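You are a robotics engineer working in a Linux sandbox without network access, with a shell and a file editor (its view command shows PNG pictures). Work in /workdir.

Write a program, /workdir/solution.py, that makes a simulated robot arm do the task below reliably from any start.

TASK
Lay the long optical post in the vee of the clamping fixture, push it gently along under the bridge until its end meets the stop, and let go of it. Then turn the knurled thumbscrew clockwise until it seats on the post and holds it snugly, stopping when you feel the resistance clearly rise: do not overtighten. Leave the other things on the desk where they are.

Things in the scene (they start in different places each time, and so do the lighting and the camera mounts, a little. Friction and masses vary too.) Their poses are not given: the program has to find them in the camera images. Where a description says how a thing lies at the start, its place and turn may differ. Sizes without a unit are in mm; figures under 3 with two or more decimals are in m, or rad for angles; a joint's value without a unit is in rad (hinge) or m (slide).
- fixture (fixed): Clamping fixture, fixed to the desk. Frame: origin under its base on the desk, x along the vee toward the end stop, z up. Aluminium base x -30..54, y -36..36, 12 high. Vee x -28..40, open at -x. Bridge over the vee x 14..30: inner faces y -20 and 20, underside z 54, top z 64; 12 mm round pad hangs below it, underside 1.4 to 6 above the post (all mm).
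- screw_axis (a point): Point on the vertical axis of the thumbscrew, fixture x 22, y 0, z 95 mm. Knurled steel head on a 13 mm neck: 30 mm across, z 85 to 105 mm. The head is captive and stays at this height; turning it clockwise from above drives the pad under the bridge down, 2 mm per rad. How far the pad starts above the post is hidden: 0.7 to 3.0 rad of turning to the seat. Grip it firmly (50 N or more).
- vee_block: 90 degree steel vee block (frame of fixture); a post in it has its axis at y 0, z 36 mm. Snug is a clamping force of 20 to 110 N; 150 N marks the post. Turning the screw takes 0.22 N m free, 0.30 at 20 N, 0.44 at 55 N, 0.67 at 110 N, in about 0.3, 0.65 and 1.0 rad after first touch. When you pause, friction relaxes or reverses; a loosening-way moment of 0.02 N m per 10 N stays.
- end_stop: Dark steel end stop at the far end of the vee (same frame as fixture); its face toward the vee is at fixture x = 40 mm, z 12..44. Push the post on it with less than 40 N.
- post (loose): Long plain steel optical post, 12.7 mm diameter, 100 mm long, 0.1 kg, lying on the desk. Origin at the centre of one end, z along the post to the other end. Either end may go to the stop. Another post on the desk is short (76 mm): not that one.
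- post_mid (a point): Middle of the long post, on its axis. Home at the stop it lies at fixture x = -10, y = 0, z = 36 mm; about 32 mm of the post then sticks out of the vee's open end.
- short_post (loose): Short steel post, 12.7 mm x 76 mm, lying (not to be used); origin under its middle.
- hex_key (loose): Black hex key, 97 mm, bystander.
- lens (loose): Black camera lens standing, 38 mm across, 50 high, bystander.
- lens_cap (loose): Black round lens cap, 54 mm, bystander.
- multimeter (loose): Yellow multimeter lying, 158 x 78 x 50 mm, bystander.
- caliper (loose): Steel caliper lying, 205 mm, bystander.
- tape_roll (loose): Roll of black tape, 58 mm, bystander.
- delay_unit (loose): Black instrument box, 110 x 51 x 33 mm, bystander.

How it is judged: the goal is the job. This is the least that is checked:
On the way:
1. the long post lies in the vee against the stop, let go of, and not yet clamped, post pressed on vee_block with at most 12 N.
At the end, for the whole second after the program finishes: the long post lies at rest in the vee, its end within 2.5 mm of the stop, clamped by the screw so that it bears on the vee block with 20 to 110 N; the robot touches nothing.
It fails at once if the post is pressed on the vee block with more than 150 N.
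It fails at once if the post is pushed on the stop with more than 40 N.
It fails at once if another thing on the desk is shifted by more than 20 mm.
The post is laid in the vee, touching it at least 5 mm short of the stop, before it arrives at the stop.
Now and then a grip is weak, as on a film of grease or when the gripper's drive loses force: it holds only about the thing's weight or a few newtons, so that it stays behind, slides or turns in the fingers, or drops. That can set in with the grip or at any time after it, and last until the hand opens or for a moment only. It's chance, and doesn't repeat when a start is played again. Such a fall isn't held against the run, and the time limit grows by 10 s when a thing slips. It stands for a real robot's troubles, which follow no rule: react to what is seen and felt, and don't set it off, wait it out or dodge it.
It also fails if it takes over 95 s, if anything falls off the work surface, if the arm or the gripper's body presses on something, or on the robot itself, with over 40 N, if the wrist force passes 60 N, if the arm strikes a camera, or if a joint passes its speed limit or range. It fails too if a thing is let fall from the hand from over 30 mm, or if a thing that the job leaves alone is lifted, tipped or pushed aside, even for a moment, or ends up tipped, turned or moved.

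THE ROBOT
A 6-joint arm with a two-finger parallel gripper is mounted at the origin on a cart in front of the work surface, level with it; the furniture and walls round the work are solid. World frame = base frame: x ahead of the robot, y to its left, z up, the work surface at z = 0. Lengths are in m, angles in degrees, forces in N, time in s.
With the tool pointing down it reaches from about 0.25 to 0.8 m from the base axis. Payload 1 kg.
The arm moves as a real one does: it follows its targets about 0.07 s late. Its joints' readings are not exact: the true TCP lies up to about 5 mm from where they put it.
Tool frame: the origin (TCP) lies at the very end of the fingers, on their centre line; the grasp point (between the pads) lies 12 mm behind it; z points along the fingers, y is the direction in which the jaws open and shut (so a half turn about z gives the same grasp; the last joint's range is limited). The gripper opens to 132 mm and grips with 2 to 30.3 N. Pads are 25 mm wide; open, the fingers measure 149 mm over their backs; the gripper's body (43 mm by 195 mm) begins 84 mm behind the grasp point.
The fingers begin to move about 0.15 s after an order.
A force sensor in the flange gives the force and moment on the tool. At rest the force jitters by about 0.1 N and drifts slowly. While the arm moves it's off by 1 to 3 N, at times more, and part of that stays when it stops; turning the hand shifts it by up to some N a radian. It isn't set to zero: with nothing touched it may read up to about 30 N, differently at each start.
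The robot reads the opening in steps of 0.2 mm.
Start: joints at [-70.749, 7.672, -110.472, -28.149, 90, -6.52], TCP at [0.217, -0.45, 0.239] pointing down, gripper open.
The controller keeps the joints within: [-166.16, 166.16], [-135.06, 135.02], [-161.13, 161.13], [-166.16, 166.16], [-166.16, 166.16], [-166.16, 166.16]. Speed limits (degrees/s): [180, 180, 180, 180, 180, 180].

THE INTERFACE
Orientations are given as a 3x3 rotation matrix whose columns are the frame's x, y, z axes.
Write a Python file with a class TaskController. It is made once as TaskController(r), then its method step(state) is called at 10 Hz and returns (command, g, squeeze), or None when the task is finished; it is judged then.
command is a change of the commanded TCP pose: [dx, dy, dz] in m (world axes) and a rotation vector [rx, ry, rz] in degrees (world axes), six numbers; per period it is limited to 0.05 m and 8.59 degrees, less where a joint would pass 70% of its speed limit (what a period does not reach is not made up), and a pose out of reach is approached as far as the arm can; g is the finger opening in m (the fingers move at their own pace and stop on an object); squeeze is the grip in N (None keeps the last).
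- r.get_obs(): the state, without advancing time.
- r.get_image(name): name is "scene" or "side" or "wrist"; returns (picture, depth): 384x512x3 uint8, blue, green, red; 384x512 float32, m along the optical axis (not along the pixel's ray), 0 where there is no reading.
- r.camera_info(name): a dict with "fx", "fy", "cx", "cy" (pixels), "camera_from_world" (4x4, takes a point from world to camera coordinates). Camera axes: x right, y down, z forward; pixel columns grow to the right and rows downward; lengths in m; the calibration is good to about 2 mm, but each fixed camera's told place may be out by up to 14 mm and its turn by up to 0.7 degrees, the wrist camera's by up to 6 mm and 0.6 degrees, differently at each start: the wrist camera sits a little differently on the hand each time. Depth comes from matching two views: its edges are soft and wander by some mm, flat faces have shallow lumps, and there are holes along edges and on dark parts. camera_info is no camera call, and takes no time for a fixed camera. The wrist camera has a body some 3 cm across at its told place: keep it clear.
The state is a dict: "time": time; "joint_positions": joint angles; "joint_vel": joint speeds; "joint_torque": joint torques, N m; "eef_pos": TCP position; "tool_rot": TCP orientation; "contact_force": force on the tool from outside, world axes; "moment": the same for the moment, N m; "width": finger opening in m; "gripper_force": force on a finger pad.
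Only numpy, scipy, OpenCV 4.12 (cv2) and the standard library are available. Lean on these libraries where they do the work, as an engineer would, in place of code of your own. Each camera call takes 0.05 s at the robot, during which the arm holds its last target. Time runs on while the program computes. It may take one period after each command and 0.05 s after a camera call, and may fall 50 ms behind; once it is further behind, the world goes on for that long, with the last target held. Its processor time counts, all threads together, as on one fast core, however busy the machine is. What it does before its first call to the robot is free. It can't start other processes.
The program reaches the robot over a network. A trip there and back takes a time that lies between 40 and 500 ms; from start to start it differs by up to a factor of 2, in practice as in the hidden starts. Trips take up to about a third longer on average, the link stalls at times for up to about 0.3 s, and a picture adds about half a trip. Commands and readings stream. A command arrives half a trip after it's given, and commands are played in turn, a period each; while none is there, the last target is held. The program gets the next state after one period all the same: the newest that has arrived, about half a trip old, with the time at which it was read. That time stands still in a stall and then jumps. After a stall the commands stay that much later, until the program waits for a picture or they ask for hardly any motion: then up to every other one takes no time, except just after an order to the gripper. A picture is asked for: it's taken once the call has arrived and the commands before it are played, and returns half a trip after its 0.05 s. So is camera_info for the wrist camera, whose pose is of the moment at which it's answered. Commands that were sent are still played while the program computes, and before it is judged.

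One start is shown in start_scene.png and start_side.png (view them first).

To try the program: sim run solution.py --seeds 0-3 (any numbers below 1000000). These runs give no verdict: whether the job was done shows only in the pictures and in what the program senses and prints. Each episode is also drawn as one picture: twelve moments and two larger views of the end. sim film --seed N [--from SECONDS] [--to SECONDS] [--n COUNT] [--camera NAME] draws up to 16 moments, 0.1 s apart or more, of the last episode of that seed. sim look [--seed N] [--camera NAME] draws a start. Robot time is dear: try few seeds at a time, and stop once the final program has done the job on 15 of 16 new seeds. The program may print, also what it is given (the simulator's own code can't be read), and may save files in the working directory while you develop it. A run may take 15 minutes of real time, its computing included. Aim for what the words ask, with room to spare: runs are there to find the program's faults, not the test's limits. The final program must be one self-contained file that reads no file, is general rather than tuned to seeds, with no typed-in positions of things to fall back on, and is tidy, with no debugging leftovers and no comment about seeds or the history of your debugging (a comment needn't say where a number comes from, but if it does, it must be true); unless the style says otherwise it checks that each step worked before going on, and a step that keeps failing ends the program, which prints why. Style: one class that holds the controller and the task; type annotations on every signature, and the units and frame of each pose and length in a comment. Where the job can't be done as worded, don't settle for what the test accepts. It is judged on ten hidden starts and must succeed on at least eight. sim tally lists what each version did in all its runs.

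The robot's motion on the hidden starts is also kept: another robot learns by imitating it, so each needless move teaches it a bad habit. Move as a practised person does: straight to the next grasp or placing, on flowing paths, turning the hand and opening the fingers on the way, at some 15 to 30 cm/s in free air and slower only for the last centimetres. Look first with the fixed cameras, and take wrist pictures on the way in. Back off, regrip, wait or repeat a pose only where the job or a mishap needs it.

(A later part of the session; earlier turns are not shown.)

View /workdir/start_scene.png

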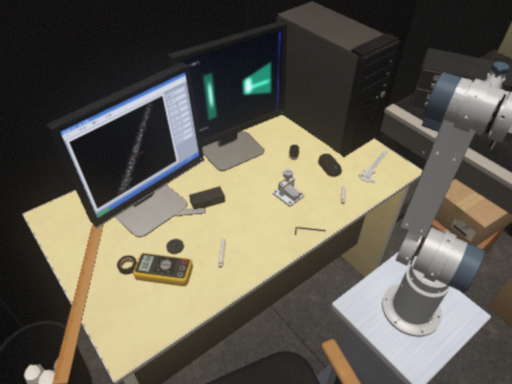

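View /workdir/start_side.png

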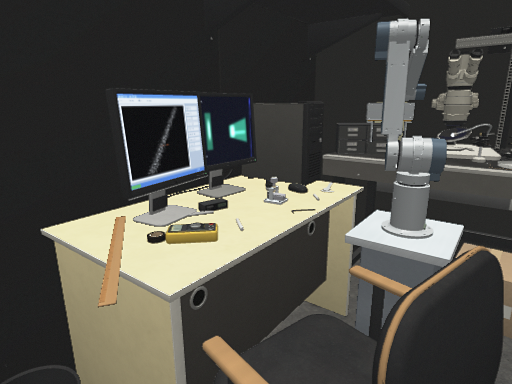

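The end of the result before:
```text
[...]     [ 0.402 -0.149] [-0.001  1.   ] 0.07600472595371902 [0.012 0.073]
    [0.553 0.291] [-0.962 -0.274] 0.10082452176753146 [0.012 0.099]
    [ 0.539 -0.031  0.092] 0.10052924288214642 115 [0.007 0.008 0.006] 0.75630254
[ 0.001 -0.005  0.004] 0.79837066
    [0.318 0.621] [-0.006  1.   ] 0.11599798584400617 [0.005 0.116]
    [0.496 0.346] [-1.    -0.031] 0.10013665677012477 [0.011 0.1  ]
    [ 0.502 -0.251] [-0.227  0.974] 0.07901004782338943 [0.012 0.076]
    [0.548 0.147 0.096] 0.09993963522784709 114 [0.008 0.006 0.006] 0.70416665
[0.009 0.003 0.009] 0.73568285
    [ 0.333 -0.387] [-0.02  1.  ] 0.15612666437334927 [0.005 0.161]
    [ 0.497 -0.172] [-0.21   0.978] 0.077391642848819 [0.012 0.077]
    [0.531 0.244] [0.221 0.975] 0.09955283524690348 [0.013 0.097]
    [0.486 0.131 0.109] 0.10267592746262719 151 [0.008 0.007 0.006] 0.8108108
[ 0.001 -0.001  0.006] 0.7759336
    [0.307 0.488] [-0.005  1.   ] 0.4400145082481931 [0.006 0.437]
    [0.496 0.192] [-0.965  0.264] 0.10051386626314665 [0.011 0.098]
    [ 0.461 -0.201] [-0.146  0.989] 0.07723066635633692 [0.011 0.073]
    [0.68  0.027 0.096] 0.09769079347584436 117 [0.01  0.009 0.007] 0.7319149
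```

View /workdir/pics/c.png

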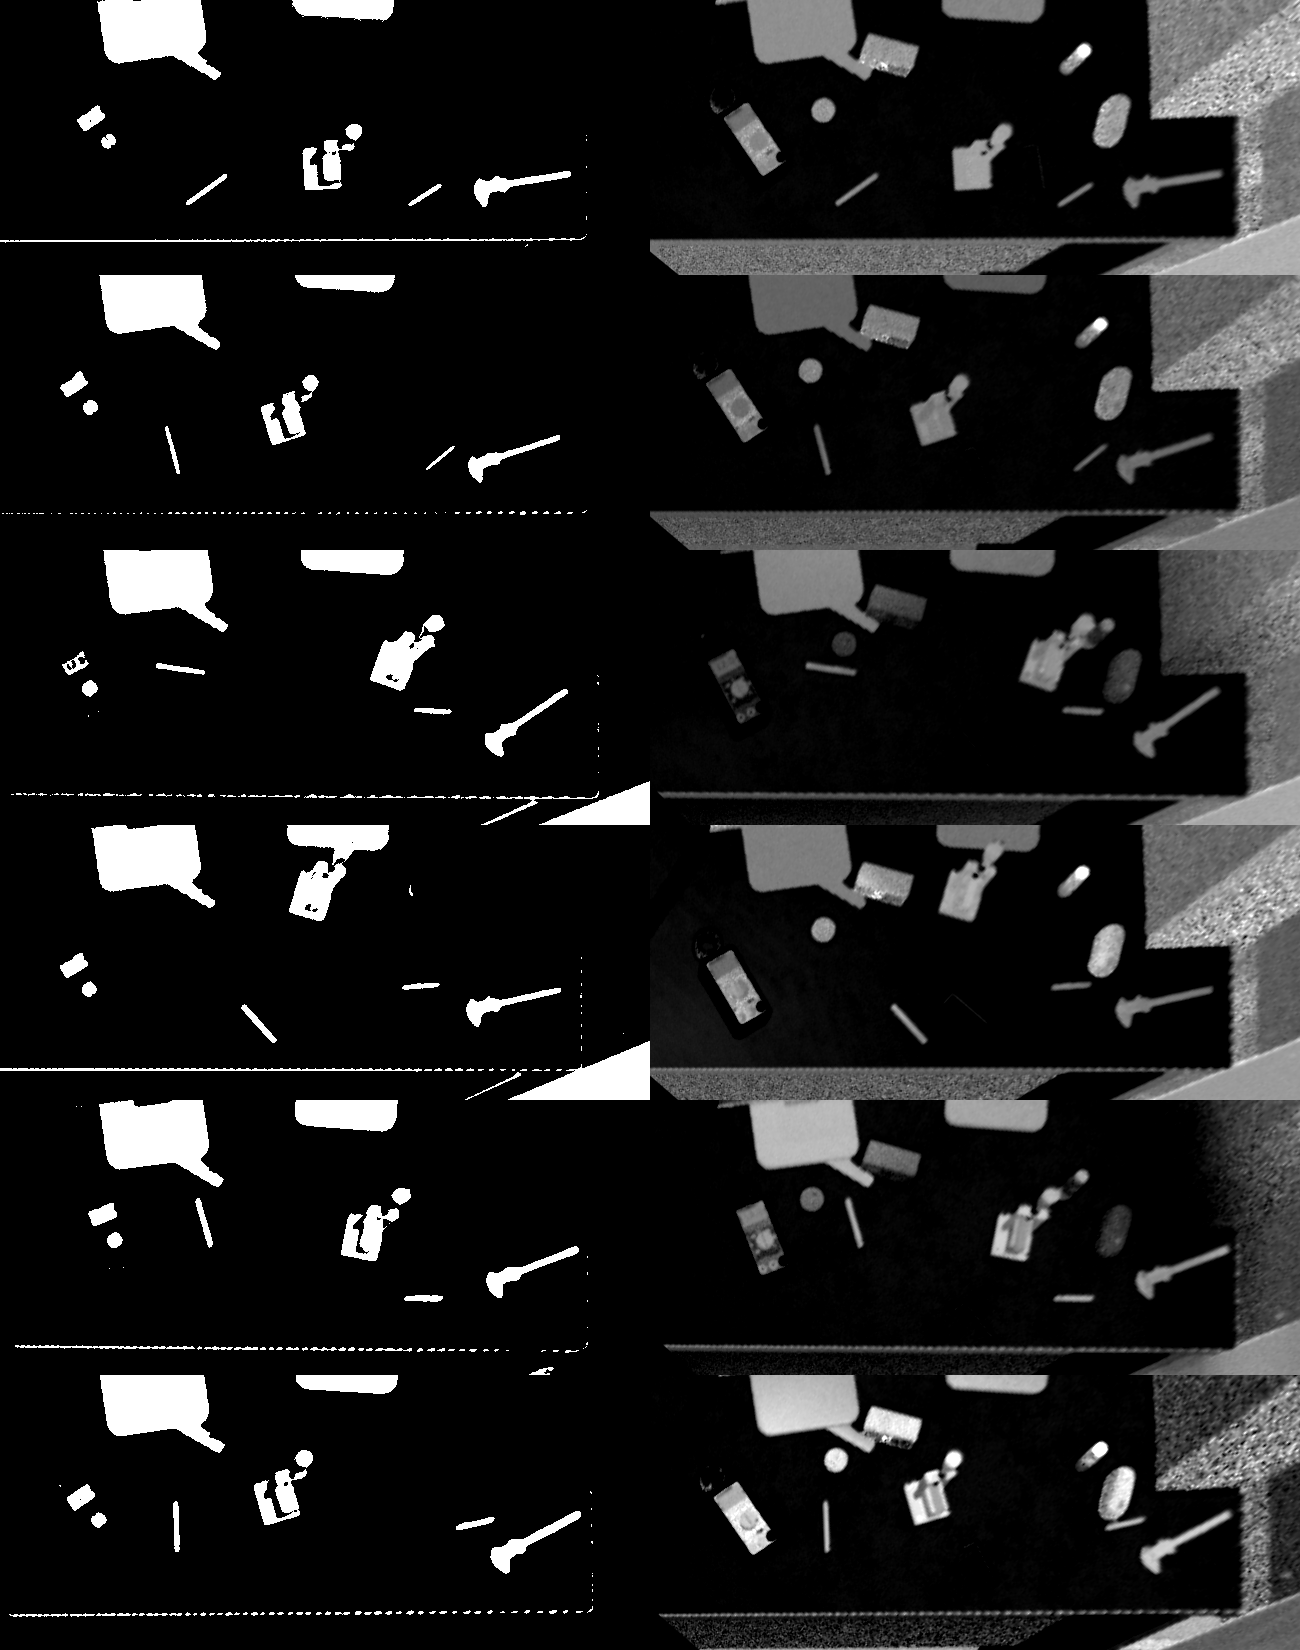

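```bash
cd /workdir; cat > dev/ex1.py <<'E'
import numpy as np,cv2,pickle,time
from scipy import ndimage as ndi
from scipy.spatial.transform import Rotation as Rot
E
sed -n '/^def cloud/,/return pl,posts/p' dev/coarse.py >> dev/ex1.py; cat >> dev/ex1.py <<'E'
def down(y): c,s=np.cos(y),np.sin(y); return np.array([[c,s,0],[s,-c,0],[0,0,-1.]])
class TaskController:
    def __init__(s,r): s.r=r;s.gen=s.run();s.log=[];s.pics=[];s.g=.132;s.sq=30
    def step(s,st):
        s.st=st
        c=next(s.gen,None)
        if c is None:
            pickle.dump((s.log,s.pics),open(f'/workdir/data/e{time.time():.3f}.pkl','wb'));return None
        s.log.append((st,s.p.copy(),s.y));return c,s.g,s.sq
    def to(s,p,y):
        c=np.r_[p-s.p,0,0,np.degrees(y-s.y)];s.p=np.array(p);s.y=y;return c
    def mv(s,p,y,v=.25,w=3):
        p0,y0=s.p.copy(),s.y;p=np.array(p);n=int(max(np.linalg.norm(p-p0)/v*15,abs(y-y0)/1.3*15,4))+1
        for i in range(1,n+1):
            t=i/n;t=t*t*(3-2*t);yield s.to(p0+(p-p0)*t,y0+(y-y0)*t)
        for i in range(w): yield np.zeros(6)
    def pic(s,n='wrist'):
        s.pics.append((n,s.r.get_image(n),s.r.get_obs(),s.r.camera_info(n)))
    def run(s):
        s.p=np.array([0.217, -0.45, 0.239]);s.y=np.arctan2(s.st['tool_rot'][1,0],s.st['tool_rot'][0,0])
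        s.pic('scene');_,(im,dp),_,ci=s.pics[0]
        pl,posts,heads,c0=coarse(im,dp,ci)
        h=[h for h in heads if h[1]<.15 and h[4]>.4][0][0]
        mu,d,_,_=min([p for p in posts if p[3][0]>.0065],key=lambda p:abs(p[2]-.1));d=d*np.sign(d@mu);y=np.arctan2(d[1],d[0])
        s.g=.06
        yield from s.mv([h[0]-.09,h[1],.16],0);s.pic()
        yield from s.mv([h[0]-.12,h[1],.07],0);s.pic()
        s.g=.04
        yield from s.mv([*(mu-d*.036),.07],y);s.pic()
        yield from s.mv([*(mu-d*.036),.012],y);s.pic()
        s.g=0
        yield from s.mv([*(mu-d*.036),.003],y,w=10);s.pic()
        yield from s.mv([*(mu-d*.036),.06],y);s.pic()
        yield from s.mv([h[0]-.14,h[1],.06],0);s.pic()
        yield from s.mv([h[0]-.14,h[1],.16],0)
        yield from s.mv([h[0]-.05,h[1],.16],1.9,w=8);s.pic()
        for i in range(50): yield s.to(s.p,s.y-.07)
        for i in range(8): yield np.zeros(6)
E
sim run dev/ex1.py --seeds 0-1; cat > dev/v3.py <<'E'
import pickle,glob,numpy as np,cv2
np.set_printoptions(precision=3,suppress=True,linewidth=200)
for k,f in enumerate(sorted(glob.glob('data/e*.pkl'))):
    log,pics=pickle.load(open(f,'rb'))
    o=[p[1][0] for p in pics[1:]]
    cv2.imwrite(f'pics/e{k}.png',np.vstack([np.hstack(o[:4]),np.hstack(o[4:8])]))
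    if k==0:
      for st,p,y in log[::2]: print(f"{st['time']:.2f}",(st['eef_pos']-p)*1000,p,round(y,2),round(np.arctan2(st['tool_rot'][1,0],st['tool_rot'][0,0]),3),st['tool_rot'][:2,2],st['contact_force'].round(1),st['moment'],round(st['width'],4),round(st['gripper_force'],1))
E
python3 dev/v3.py
```

View /workdir/pics/e0.png

View /workdir/pics/e1.png

```text
seed 0: ran (25.72 s, 0.06 s of it while the program computed)
  peaks (forces smoothed over 0.04 s; joint_speed as a share of its limit): {'wrist_N': 20.96, 'joint_speed': 0.4}
seed 1: ran (24.34 s, 0.11 s of it while the program computed)
  peaks (forces smoothed over 0.04 s; joint_speed as a share of its limit): {'wrist_N': 32.17, 'joint_speed': 0.42}
seed 0 drawn, picture: /workdir/pics/film_10_0.png
seed 1 drawn, picture: /workdir/pics/film_10_1.png
2 run
0.00 [-0.845 -1.037 -1.112] [ 0.218 -0.449  0.239] -1.12 -1.121 [-0.001  0.002] [ 3.   5.5 -9.2] [ 0.172 -0.017  0.046] 0.1319 0.0
0.36 [ -8.589 -11.031   1.116] [ 0.226 -0.439  0.236] -1.09 -1.121 [-0.001  0.002] [ 3.   5.  -9.1] [ 0.173 -0.019  0.042] 0.1319 0.0
0.56 [-17.991 -23.735   3.793] [ 0.24  -0.42   0.232] -1.03 -1.1 [-0.001  0.002] [ 1.9  5.6 -9.6] [0.154 0.009 0.044] 0.0938 0.0
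0.72 [-27.872 -36.594   7.239] [ 0.26  -0.395  0.227] -0.95 -1.061 [-0.     0.001] [ 1.8  5.1 -9.4] [0.156 0.016 0.046] 0.0628 0.0
0.97 [-29.31  -38.678   8.095] [ 0.284 -0.364  0.22 ] -0.85 -0.97 [-0.  0.] [ 1.1  4.8 -9.8] [0.157 0.023 0.044] 0.06 0.0
1.16 [-34.472 -45.278   9.621] [ 0.311 -0.329  0.212] -0.74 -0.881 [ 0. -0.] [ 1.5  5.2 -9.2] [0.138 0.045 0.039] 0.06 0.0
1.37 [-36.088 -47.253  10.112] [ 0.339 -0.292  0.204] -0.62 -0.77 [ 0. -0.] [ 0.5  6.9 -9.8] [0.137 0.053 0.046] 0.06 0.0
1.56 [-38.407 -50.096  11.089] [ 0.369 -0.254  0.195] -0.5 -0.659 [ 0.001 -0.001] [-0.6  5.5 -9.3] [0.133 0.066 0.042] 0.06 0.0
1.76 [-37.653 -49.687  13.868] [ 0.397 -0.217  0.187] -0.38 -0.539 [ 0.005 -0.005] [ -0.5   5.3 -10. ] [0.118 0.088 0.039] 0.06 0.0
1.96 [-35.808 -46.708  12.957] [ 0.424 -0.182  0.179] -0.27 -0.42 [ 0.005 -0.004] [-0.2  3.9 -9.4] [0.102 0.09  0.034] 0.06 0.0
2.16 [-34.583 -40.304   9.126] [ 0.448 -0.151  0.172] -0.18 -0.307 [-0.  0.] [-2.   4.7 -9.8] [0.089 0.099 0.034] 0.06 0.0
2.36 [-29.193 -33.691   7.939] [ 0.468 -0.126  0.167] -0.09 -0.205 [ 0. -0.] [-2.3  4.5 -9.7] [0.061 0.113 0.036] 0.06 0.0
2.56 [-22.412 -24.818   5.972] [ 0.482 -0.107  0.163] -0.04 -0.118 [-0.  0.] [-2.1  3.8 -8.8] [0.054 0.1   0.037] 0.06 0.0
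2.76 [-12.783 -14.57    3.539] [ 0.49  -0.097  0.16 ] -0.0 -0.052 [ 0. -0.] [-1.7  4.3 -9.9] [0.043 0.101 0.032] 0.06 0.0
2.95 [-3.273 -4.005  0.474] [ 0.491 -0.096  0.16 ] 0.0 -0.013 [-0.  0.] [-2.1  3.7 -9. ] [0.048 0.097 0.036] 0.06 0.0
3.16 [ 0.184 -0.191 -0.51 ] [ 0.491 -0.096  0.16 ] 0.0 0.0 [-0.  0.] [-2.4  3.2 -9.9] [0.027 0.108 0.023] 0.06 0.0
3.59 [ 8.271 -0.288 22.927] [ 0.483 -0.096  0.137] 0.0 0.0 [ 0.001 -0.   ] [-2.8  3.6 -9.5] [0.041 0.131 0.031] 0.06 0.0
3.79 [20.548  0.326 49.995] [ 0.469 -0.096  0.093] 0.0 0.004 [ 0.012 -0.004] [-2.1  3.1 -8.2] [0.047 0.1   0.035] 0.06 0.0
4.00 [12.059  1.506 26.963] [ 0.461 -0.096  0.07 ] 0.0 0.006 [ 0.006 -0.002] [-3.3  4.2 -9.7] [0.052 0.112 0.032] 0.06 0.0
4.18 [2.393 1.828 0.832] [ 0.461 -0.096  0.07 ] 0.0 0.005 [-0.001  0.   ] [ -2.4   3.1 -10. ] [0.05  0.117 0.037] 0.06 0.0
4.39 [ 1.449 -1.314 -0.541] [ 0.462 -0.094  0.07 ] 0.01 0.003 [ 0.001 -0.   ] [-2.3  3.5 -9.3] [0.034 0.099 0.027] 0.06 0.0
4.78 [ -3.341 -15.976  -1.028] [ 0.465 -0.08   0.07 ] 0.06 0.003 [-0.001  0.   ] [-2.6  3.1 -9.5] [0.009 0.11  0.03 ] 0.06 0.0
4.98 [ -7.044 -30.022  -0.782] [ 0.471 -0.054  0.07 ] 0.15 0.045 [-0.  0.] [-2.   2.5 -9. ] [-0.015  0.118  0.028] 0.0409 0.0
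5.18 [ -9.918 -38.645  -0.01 ] [ 0.479 -0.02   0.07 ] 0.27 0.136 [ 0.001 -0.   ] [ -3.1   1.3 -10. ] [-0.02   0.133  0.034] 0.04 0.0
5.38 [-10.738 -46.369   1.777] [0.489 0.022 0.07 ] 0.42 0.257 [ 0.005 -0.001] [-3.1  2.3 -9.2] [-0.023  0.116  0.031] 0.04 0.0
5.59 [-11.635 -49.591   1.721] [0.5   0.068 0.07 ] 0.58 0.409 [ 0.005 -0.   ] [-4.5  1.7 -8.8] [-0.054  0.122  0.036] 0.04 0.0
5.78 [-12.651 -53.677   1.769] [0.511 0.116 0.07 ] 0.75 0.565 [0.005 0.   ] [-3.1 -0.8 -8.6] [-0.072  0.098  0.025] 0.04 0.0
5.98 [-12.598 -53.148   1.834] [0.522 0.163 0.07 ] 0.92 0.734 [0.004 0.   ] [-3.   0.1 -8.6] [-0.074  0.095  0.033] 0.04 0.0
6.18 [-11.893 -49.834   1.907] [0.533 0.207 0.07 ] 1.08 0.903 [0.004 0.001] [-3.6 -1.5 -8.5] [-0.122  0.06   0.035] 0.04 0.0
6.38 [-10.529 -43.725   1.983] [0.542 0.246 0.07 ] 1.22 1.062 [0.004 0.001] [-3.3 -2.4 -9.2] [-0.13   0.048  0.04 ] 0.04 0.0
6.58 [ -8.511 -34.837   2.045] [0.549 0.276 0.07 ] 1.33 1.202 [0.004 0.001] [-3.2 -3.1 -9.4] [-0.125  0.03   0.039] 0.04 0.0
6.78 [ -5.82  -23.17    2.096] [0.554 0.296 0.07 ] 1.4 1.314 [0.004 0.002] [-2.8 -3.5 -9.4] [-0.144  0.018  0.045] 0.04 0.0
6.98 [-2.29  -8.881  1.609] [0.556 0.304 0.07 ] 1.42 1.391 [0.003 0.001] [-2.1 -3.1 -9.1] [-0.136 -0.001  0.045] 0.04 0.0
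7.18 [ 0.098 -0.444  0.078] [0.556 0.304 0.07 ] 1.42 1.422 [0.001 0.   ] [-2.1 -3.1 -9. ] [-0.141 -0.018  0.034] 0.04 0.0
7.39 [ 0.122 -0.25   5.765] [0.556 0.304 0.064] 1.42 1.423 [0. 0.] [-1.8 -3.6 -9.1] [-0.156 -0.017  0.041] 0.04 0.0
7.78 [ 0.623 -0.029 33.326] [0.556 0.304 0.032] 1.42 1.423 [0. 0.] [-2.  -3.1 -8.4] [-0.148 -0.013  0.032] 0.04 0.0
7.97 [ 2.064  0.593 25.625] [0.556 0.304 0.012] 1.42 1.423 [0.003 0.001] [-2.3 -3.6 -9.1] [-0.15  -0.021  0.037] 0.04 0.0
8.18 [ 0.381 -0.143 -0.777] [0.556 0.304 0.012] 1.42 1.423 [-0.002 -0.001] [-1.9 -3.4 -9.6] [-0.153 -0.005  0.04 ] 0.04 0.0
8.38 [ 0.741  0.015 -0.396] [0.556 0.304 0.011] 1.42 1.423 [-0.001 -0.   ] [-1.9 -3.5 -9.1] [-0.153  0.002  0.04 ] 0.04 0.0
8.76 [ 0.255 -0.191  4.091] [0.556 0.304 0.006] 1.42 1.423 [-0. -0.] [-1.5 -3.1 -9. ] [-0.155 -0.018  0.037] 0.04 0.0
8.96 [2.02  0.536 7.309] [0.556 0.304 0.003] 1.42 1.423 [0.008 0.003] [-3.8 -5.4  3. ] [-0.439  0.36   0.072] 0.0105 30.4
9.16 [4.017 1.362 7.104] [0.556 0.304 0.003] 1.42 1.423 [0.016 0.007] [-4.6 -6.5 11.3] [-0.705  0.467  0.07 ] 0.0105 31.6
9.36 [4.193 1.438 7.104] [0.556 0.304 0.003] 1.42 1.423 [0.016 0.007] [-5.  -6.6 11.1] [-0.732  0.479  0.072] 0.0105 31.6
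9.57 [4.192 1.437 7.103] [0.556 0.304 0.003] 1.42 1.423 [0.016 0.007] [-4.8 -6.7 11.5] [-0.723  0.482  0.067] 0.0105 31.6
9.76 [4.192 1.442 7.105] [0.556 0.304 0.003] 1.42 1.423 [0.016 0.007] [-4.9 -6.9 11.3] [-0.728  0.482  0.064] 0.0105 31.6
9.95 [4.196 1.441 7.106] [0.556 0.304 0.003] 1.42 1.423 [0.016 0.007] [-4.8 -6.7 11.5] [-0.733  0.483  0.067] 0.0105 31.6
10.37 [  4.192   1.436 -12.96 ] [0.556 0.304 0.023] 1.42 1.423 [0.016 0.007] [-5.2 -6.7 11.4] [-0.724  0.483  0.074] 0.0105 31.6
10.57 [ -0.973  -0.691 -38.612] [0.556 0.304 0.054] 1.42 1.423 [-0.005 -0.002] [ -2.1  -3.9 -11.8] [-0.211  0.013  0.037] 0.0105 28.3
10.77 [ -0.393  -0.436 -11.906] [0.556 0.304 0.06 ] 1.42 1.423 [-0.001 -0.   ] [-2.5 -3.6 -9.7] [-0.193 -0.011  0.037] 0.0105 28.3
10.96 [-0.904 -0.675 -1.669] [0.556 0.304 0.06 ] 1.42 1.423 [-0.002 -0.001] [ -1.5  -3.2 -11.2] [-0.192 -0.025  0.033] 0.0105 28.3
11.38 [ 2.087  6.992 -0.796] [0.554 0.296 0.06 ] 1.4 1.423 [-0.001 -0.   ] [ -2.3  -3.7 -11.1] [-0.204  0.005  0.04 ] 0.0105 28.3
11.57 [ 6.91  23.367 -0.116] [0.548 0.276 0.06 ] 1.33 1.404 [0.001 0.001] [ -1.6  -2.6 -10.3] [-0.147 -0.024  0.037] 0.0105 28.3
11.78 [ 9.776 33.872 -0.523] [0.539 0.246 0.06 ] 1.22 1.336 [-0.  0.] [ -1.9  -2.8 -10. ] [-0.156 -0.001  0.029] 0.0105 28.3
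11.97 [12.66  42.711 -0.315] [0.528 0.207 0.06 ] 1.08 1.231 [-0.  0.] [ -2.1  -2.9 -10.6] [-0.154  0.034  0.041] 0.0105 28.3
12.17 [15.009 50.834 -0.278] [0.515 0.163 0.06 ] 0.92 1.103 [-0.  0.] [ -2.9  -1.8 -11.3] [-0.143  0.054  0.032] 0.0105 28.3
12.38 [15.602 52.79  -0.221] [0.502 0.116 0.06 ] 0.75 0.942 [0. 0.] [ -3.4  -0.5 -11.1] [-0.127  0.084  0.021] 0.0105 28.3
12.57 [15.877 53.673 -0.185] [0.488 0.068 0.06 ] 0.58 0.776 [0. 0.] [ -3.2   1.1 -10.3] [-0.102  0.101  0.025] 0.0105 28.3
12.78 [15.351 51.784 -0.158] [0.475 0.022 0.06 ] 0.42 0.606 [0. 0.] [ -3.4   1.1 -11. ] [-0.076  0.115  0.018] 0.0105 28.3
12.97 [14.01  47.112 -0.151] [ 0.463 -0.02   0.06 ] 0.27 0.441 [0. 0.] [-2.4  1.1 -9.9] [-0.055  0.129  0.019] 0.0105 28.3
13.18 [11.876 39.656 -0.14 ] [ 0.453 -0.054  0.06 ] 0.15 0.29 [0. 0.] [-3.   2.5 -9.8] [-0.023  0.149  0.03 ] 0.0105 28.3
13.38 [ 8.938 29.414 -0.138] [ 0.446 -0.08   0.06 ] 0.06 0.163 [0. 0.] [ -2.6   3.7 -10.9] [0.009 0.156 0.031] 0.0105 28.3
13.57 [ 5.24  16.374 -0.147] [ 0.442 -0.094  0.06 ] 0.01 0.066 [0. 0.] [ -2.4   2.9 -10.7] [-0.009  0.15   0.028] 0.0105 28.3
13.78 [ 1.29   2.7   -0.371] [ 0.441 -0.096  0.06 ] 0.0 0.011 [0. 0.] [-2.5  3.4 -9.9] [0.02  0.155 0.027] 0.0105 28.3
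13.97 [ 0.409 -0.321 -0.429] [ 0.441 -0.096  0.06 ] 0.0 -0.0 [0. 0.] [-2.8  4.1 -9.9] [0.055 0.16  0.037] 0.0105 28.3
14.36 [  0.428  -0.328 -20.174] [ 0.441 -0.096  0.08 ] 0.0 -0.0 [0. 0.] [ -2.8   4.1 -11. ] [0.073 0.181 0.036] 0.0105 28.3
14.56 [ -2.547   0.732 -47.791] [ 0.441 -0.096  0.121] 0.0 -0.0 [-0.007  0.003] [ -2.3   3.3 -11.1] [0.03  0.164 0.032] 0.0105 28.3
14.76 [ -2.537   0.727 -43.919] [ 0.441 -0.096  0.154] 0.0 -0.0 [-0.006  0.002] [ -2.5   3.5 -10.5] [0.023 0.147 0.029] 0.0105 28.3
14.96 [ -1.277   0.285 -11.411] [ 0.441 -0.096  0.16 ] 0.0 -0.0 [0. 0.] [-3.   3.7 -9.7] [0.044 0.17  0.035] 0.0105 28.3
15.16 [-0.686  0.074 -0.558] [ 0.441 -0.096  0.16 ] 0.0 -0.0 [ 0.001 -0.   ] [ -2.8   3.6 -10.7] [0.038 0.172 0.04 ] 0.0105 28.3
15.36 [-2.274 -0.107 -0.043] [ 0.443 -0.096  0.16 ] 0.04 -0.0 [ 0.001 -0.   ] [ -2.5   3.2 -10.7] [0.028 0.161 0.03 ] 0.0105 28.3
15.56 [-6.108 -0.789  0.255] [ 0.449 -0.096  0.16 ] 0.17 0.033 [ 0.002 -0.   ] [ -2.8   2.7 -10.5] [0.014 0.166 0.034] 0.0105 28.3
15.76 [-9.857 -2.258 -0.018] [ 0.458 -0.096  0.16 ] 0.35 0.139 [ 0.001 -0.   ] [ -2.3   3.1 -10.5] [0.012 0.164 0.028] 0.0105 28.3
15.97 [-11.97   -2.504  -0.005] [ 0.468 -0.096  0.16 ] 0.57 0.319 [ 0.001 -0.   ] [ -3.4   2.4 -10.7] [-0.034  0.159  0.03 ] 0.0105 28.3
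16.16 [-13.872  -2.562  -0.002] [ 0.48  -0.096  0.16 ] 0.82 0.528 [ 0.001 -0.   ] [ -3.7   1.  -10.4] [-0.074  0.159  0.036] 0.0105 28.3
16.36 [-14.436  -2.621  -0.006] [ 0.492 -0.096  0.16 ] 1.08 0.774 [ 0.001 -0.   ] [ -3.2  -0.9 -10.6] [-0.124  0.124  0.038] 0.0105 28.3
16.56 [-14.041  -2.685  -0.004] [ 0.504 -0.096  0.16 ] 1.33 1.031 [ 0.001 -0.   ] [ -3.8  -2.1 -10.6] [-0.16   0.083  0.039] 0.0105 28.3
16.76 [-12.693  -2.741  -0.001] [ 0.515 -0.096  0.16 ] 1.55 1.283 [ 0.001 -0.   ] [ -3.   -2.3 -10.4] [-0.178  0.025  0.038] 0.0105 28.3
16.96 [-10.395  -2.798  -0.   ] [ 0.523 -0.096  0.16 ] 1.73 1.512 [ 0.001 -0.   ] [ -2.2  -4.2 -10.4] [-0.211 -0.008  0.047] 0.0105 28.3
17.16 [-7.147 -2.839 -0.001] [ 0.529 -0.096  0.16 ] 1.86 1.7 [ 0.001 -0.   ] [-1.3 -3.8 -9.9] [-0.203 -0.061  0.047] 0.0105 28.3
17.37 [-2.756 -2.867 -0.005] [ 0.531 -0.096  0.16 ] 1.9 1.836 [ 0.001 -0.   ] [ -0.3  -4.8 -10.6] [-0.209 -0.101  0.048] 0.0105 28.3
17.56 [-0.13  -2.532 -0.084] [ 0.531 -0.096  0.16 ] 1.9 1.89 [ 0.001 -0.   ] [ -0.5  -4.9 -11.1] [-0.214 -0.101  0.052] 0.0105 28.3
17.76 [ 0.208 -1.055 -0.291] [ 0.531 -0.096  0.16 ] 1.9 1.898 [0. 0.] [ -0.5  -4.6 -10.4] [-0.197 -0.098  0.051] 0.0105 28.3
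17.96 [ 0.279 -0.419 -0.456] [ 0.531 -0.096  0.16 ] 1.9 1.9 [-0.  0.] [  0.   -4.7 -10.6] [-0.194 -0.103  0.045] 0.0105 28.3
18.15 [ 0.29  -0.266 -0.534] [ 0.531 -0.096  0.16 ] 1.9 1.9 [-0.  0.] [  0.3  -4.7 -10.3] [-0.2   -0.11   0.044] 0.0105 28.3
18.62 [ 0.553 -0.321 -0.3  ] [ 0.531 -0.096  0.16 ] 1.76 1.896 [0. 0.] [ -0.3  -4.3 -11. ] [-0.198 -0.101  0.052] 0.0105 28.3
18.82 [ 0.548 -0.331 -0.302] [ 0.531 -0.096  0.16 ] 1.62 1.779 [0. 0.] [ -0.7  -3.7 -10.3] [-0.214 -0.086  0.049] 0.0105 28.3
19.02 [ 0.55  -0.326 -0.3  ] [ 0.531 -0.096  0.16 ] 1.48 1.639 [0. 0.] [ -1.1  -4.8 -10.6] [-0.216 -0.048  0.043] 0.0105 28.3
19.22 [ 0.551 -0.324 -0.301] [ 0.531 -0.096  0.16 ] 1.34 1.499 [0. 0.] [-1.9 -3.3 -9.8] [-0.189 -0.033  0.035] 0.0105 28.3
19.42 [ 0.548 -0.324 -0.305] [ 0.531 -0.096  0.16 ] 1.2 1.359 [0. 0.] [ -2.2  -3.3 -10.3] [-0.199  0.009  0.036] 0.0105 28.3
19.62 [ 0.546 -0.322 -0.307] [ 0.531 -0.096  0.16 ] 1.06 1.219 [0. 0.] [ -2.4  -2.4 -10.2] [-0.183  0.033  0.035] 0.0105 28.3
19.82 [ 0.547 -0.324 -0.306] [ 0.531 -0.096  0.16 ] 0.92 1.073 [0. 0.] [ -3.5  -2.3 -10.7] [-0.179  0.063  0.033] 0.0105 28.3
20.02 [ 0.55  -0.324 -0.303] [ 0.531 -0.096  0.16 ] 0.78 0.933 [0. 0.] [ -3.3  -1.3 -10.3] [-0.147  0.078  0.031] 0.0105 28.3
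20.23 [ 0.547 -0.32  -0.307] [ 0.531 -0.096  0.16 ] 0.64 0.793 [0. 0.] [ -4.1  -0.6 -10.5] [-0.13   0.119  0.03 ] 0.0105 28.3
20.42 [ 0.544 -0.321 -0.31 ] [ 0.531 -0.096  0.16 ] 0.5 0.659 [0. 0.] [ -3.3   0.2 -10.3] [-0.109  0.121  0.034] 0.0105 28.3
20.62 [ 0.542 -0.324 -0.311] [ 0.531 -0.096  0.16 ] 0.36 0.519 [0. 0.] [ -3.1   0.9 -10.7] [-0.071  0.137  0.027] 0.0105 28.3
20.82 [ 0.544 -0.32  -0.305] [ 0.531 -0.096  0.16 ] 0.22 0.373 [0. 0.] [ -3.8   1.2 -10.1] [-0.045  0.147  0.028] 0.0105 28.3
21.02 [ 0.541 -0.322 -0.314] [ 0.531 -0.096  0.16 ] 0.08 0.239 [0. 0.] [ -3.4   2.6 -10.1] [-0.012  0.156  0.03 ] 0.0105 28.3
21.22 [ 0.543 -0.32  -0.312] [ 0.531 -0.096  0.16 ] -0.06 0.099 [0. 0.] [-2.   2.6 -9.7] [0.016 0.153 0.031] 0.0105 28.3
21.42 [ 0.541 -0.317 -0.313] [ 0.531 -0.096  0.16 ] -0.2 -0.039 [0. 0.] [ -2.3   4.2 -10.1] [0.052 0.145 0.032] 0.0105 28.3
21.62 [ 0.544 -0.32  -0.311] [ 0.531 -0.096  0.16 ] -0.34 -0.175 [0. 0.] [ -2.    4.3 -10.5] [0.073 0.156 0.032] 0.0105 28.3
21.82 [ 0.544 -0.32  -0.312] [ 0.531 -0.096  0.16 ] -0.48 -0.321 [0. 0.] [ -0.7   4.5 -10.4] [0.102 0.14  0.037] 0.0105 28.3
22.02 [ 0.545 -0.317 -0.31 ] [ 0.531 -0.096  0.16 ] -0.62 -0.461 [0. 0.] [ -0.8   5.1 -10.2] [0.13  0.125 0.035] 0.0105 28.3
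22.15 [ 0.547 -0.318 -0.308] [ 0.531 -0.096  0.16 ] -0.76 -0.549 [0. 0.] [ -0.4   5.4 -10.7] [0.149 0.111 0.033] 0.0105 28.3
22.42 [ 0.547 -0.313 -0.307] [ 0.531 -0.096  0.16 ] -0.9 -0.688 [0. 0.] [  0.4   5.7 -10.3] [0.189 0.086 0.053] 0.0105 28.3
22.62 [ 0.546 -0.316 -0.307] [ 0.531 -0.096  0.16 ] -1.04 -0.806 [0. 0.] [  0.4   5.4 -10.1] [0.196 0.075 0.046] 0.0105 28.3
22.81 [ 0.546 -0.312 -0.311] [ 0.531 -0.096  0.16 ] -1.18 -0.94 [0. 0.] [  1.4   5.9 -10.4] [0.216 0.05  0.052] 0.0105 28.3
23.02 [ 0.546 -0.315 -0.307] [ 0.531 -0.096  0.16 ] -1.32 -1.086 [0. 0.] [  2.    5.8 -10. ] [0.213 0.023 0.042] 0.0105 28.3
23.22 [ 0.547 -0.317 -0.306] [ 0.531 -0.096  0.16 ] -1.46 -1.226 [0. 0.] [  3.    5.7 -10.1] [ 0.231 -0.005  0.049] 0.0105 28.3
23.42 [ 0.548 -0.317 -0.308] [ 0.531 -0.096  0.16 ] -1.6 -1.366 [0. 0.] [  3.9   5.4 -10.2] [ 0.234 -0.035  0.048] 0.0105 28.3
23.62 [ 0.548 -0.315 -0.307] [ 0.531 -0.096  0.16 ] -1.6 -1.512 [0. 0.] [  4.9   4.6 -10.5] [ 0.232 -0.055  0.056] 0.0105 28.3
23.81 [ 0.549 -0.309 -0.307] [ 0.531 -0.096  0.16 ] -1.6 -1.596 [0. 0.] [  5.    4.6 -10.4] [ 0.235 -0.09   0.055] 0.0105 28.3
24.02 [ 0.549 -0.311 -0.307] [ 0.531 -0.096  0.16 ] -1.6 -1.6 [0. 0.] [  4.8   4.7 -10.8] [ 0.237 -0.088  0.054] 0.0105 28.3
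24.06 [ 0.549 -0.312 -0.306] [ 0.531 -0.096  0.16 ] -1.6 -1.6 [0. 0.] [  5.    4.4 -10.7] [ 0.234 -0.092  0.059] 0.0105 28.3
```

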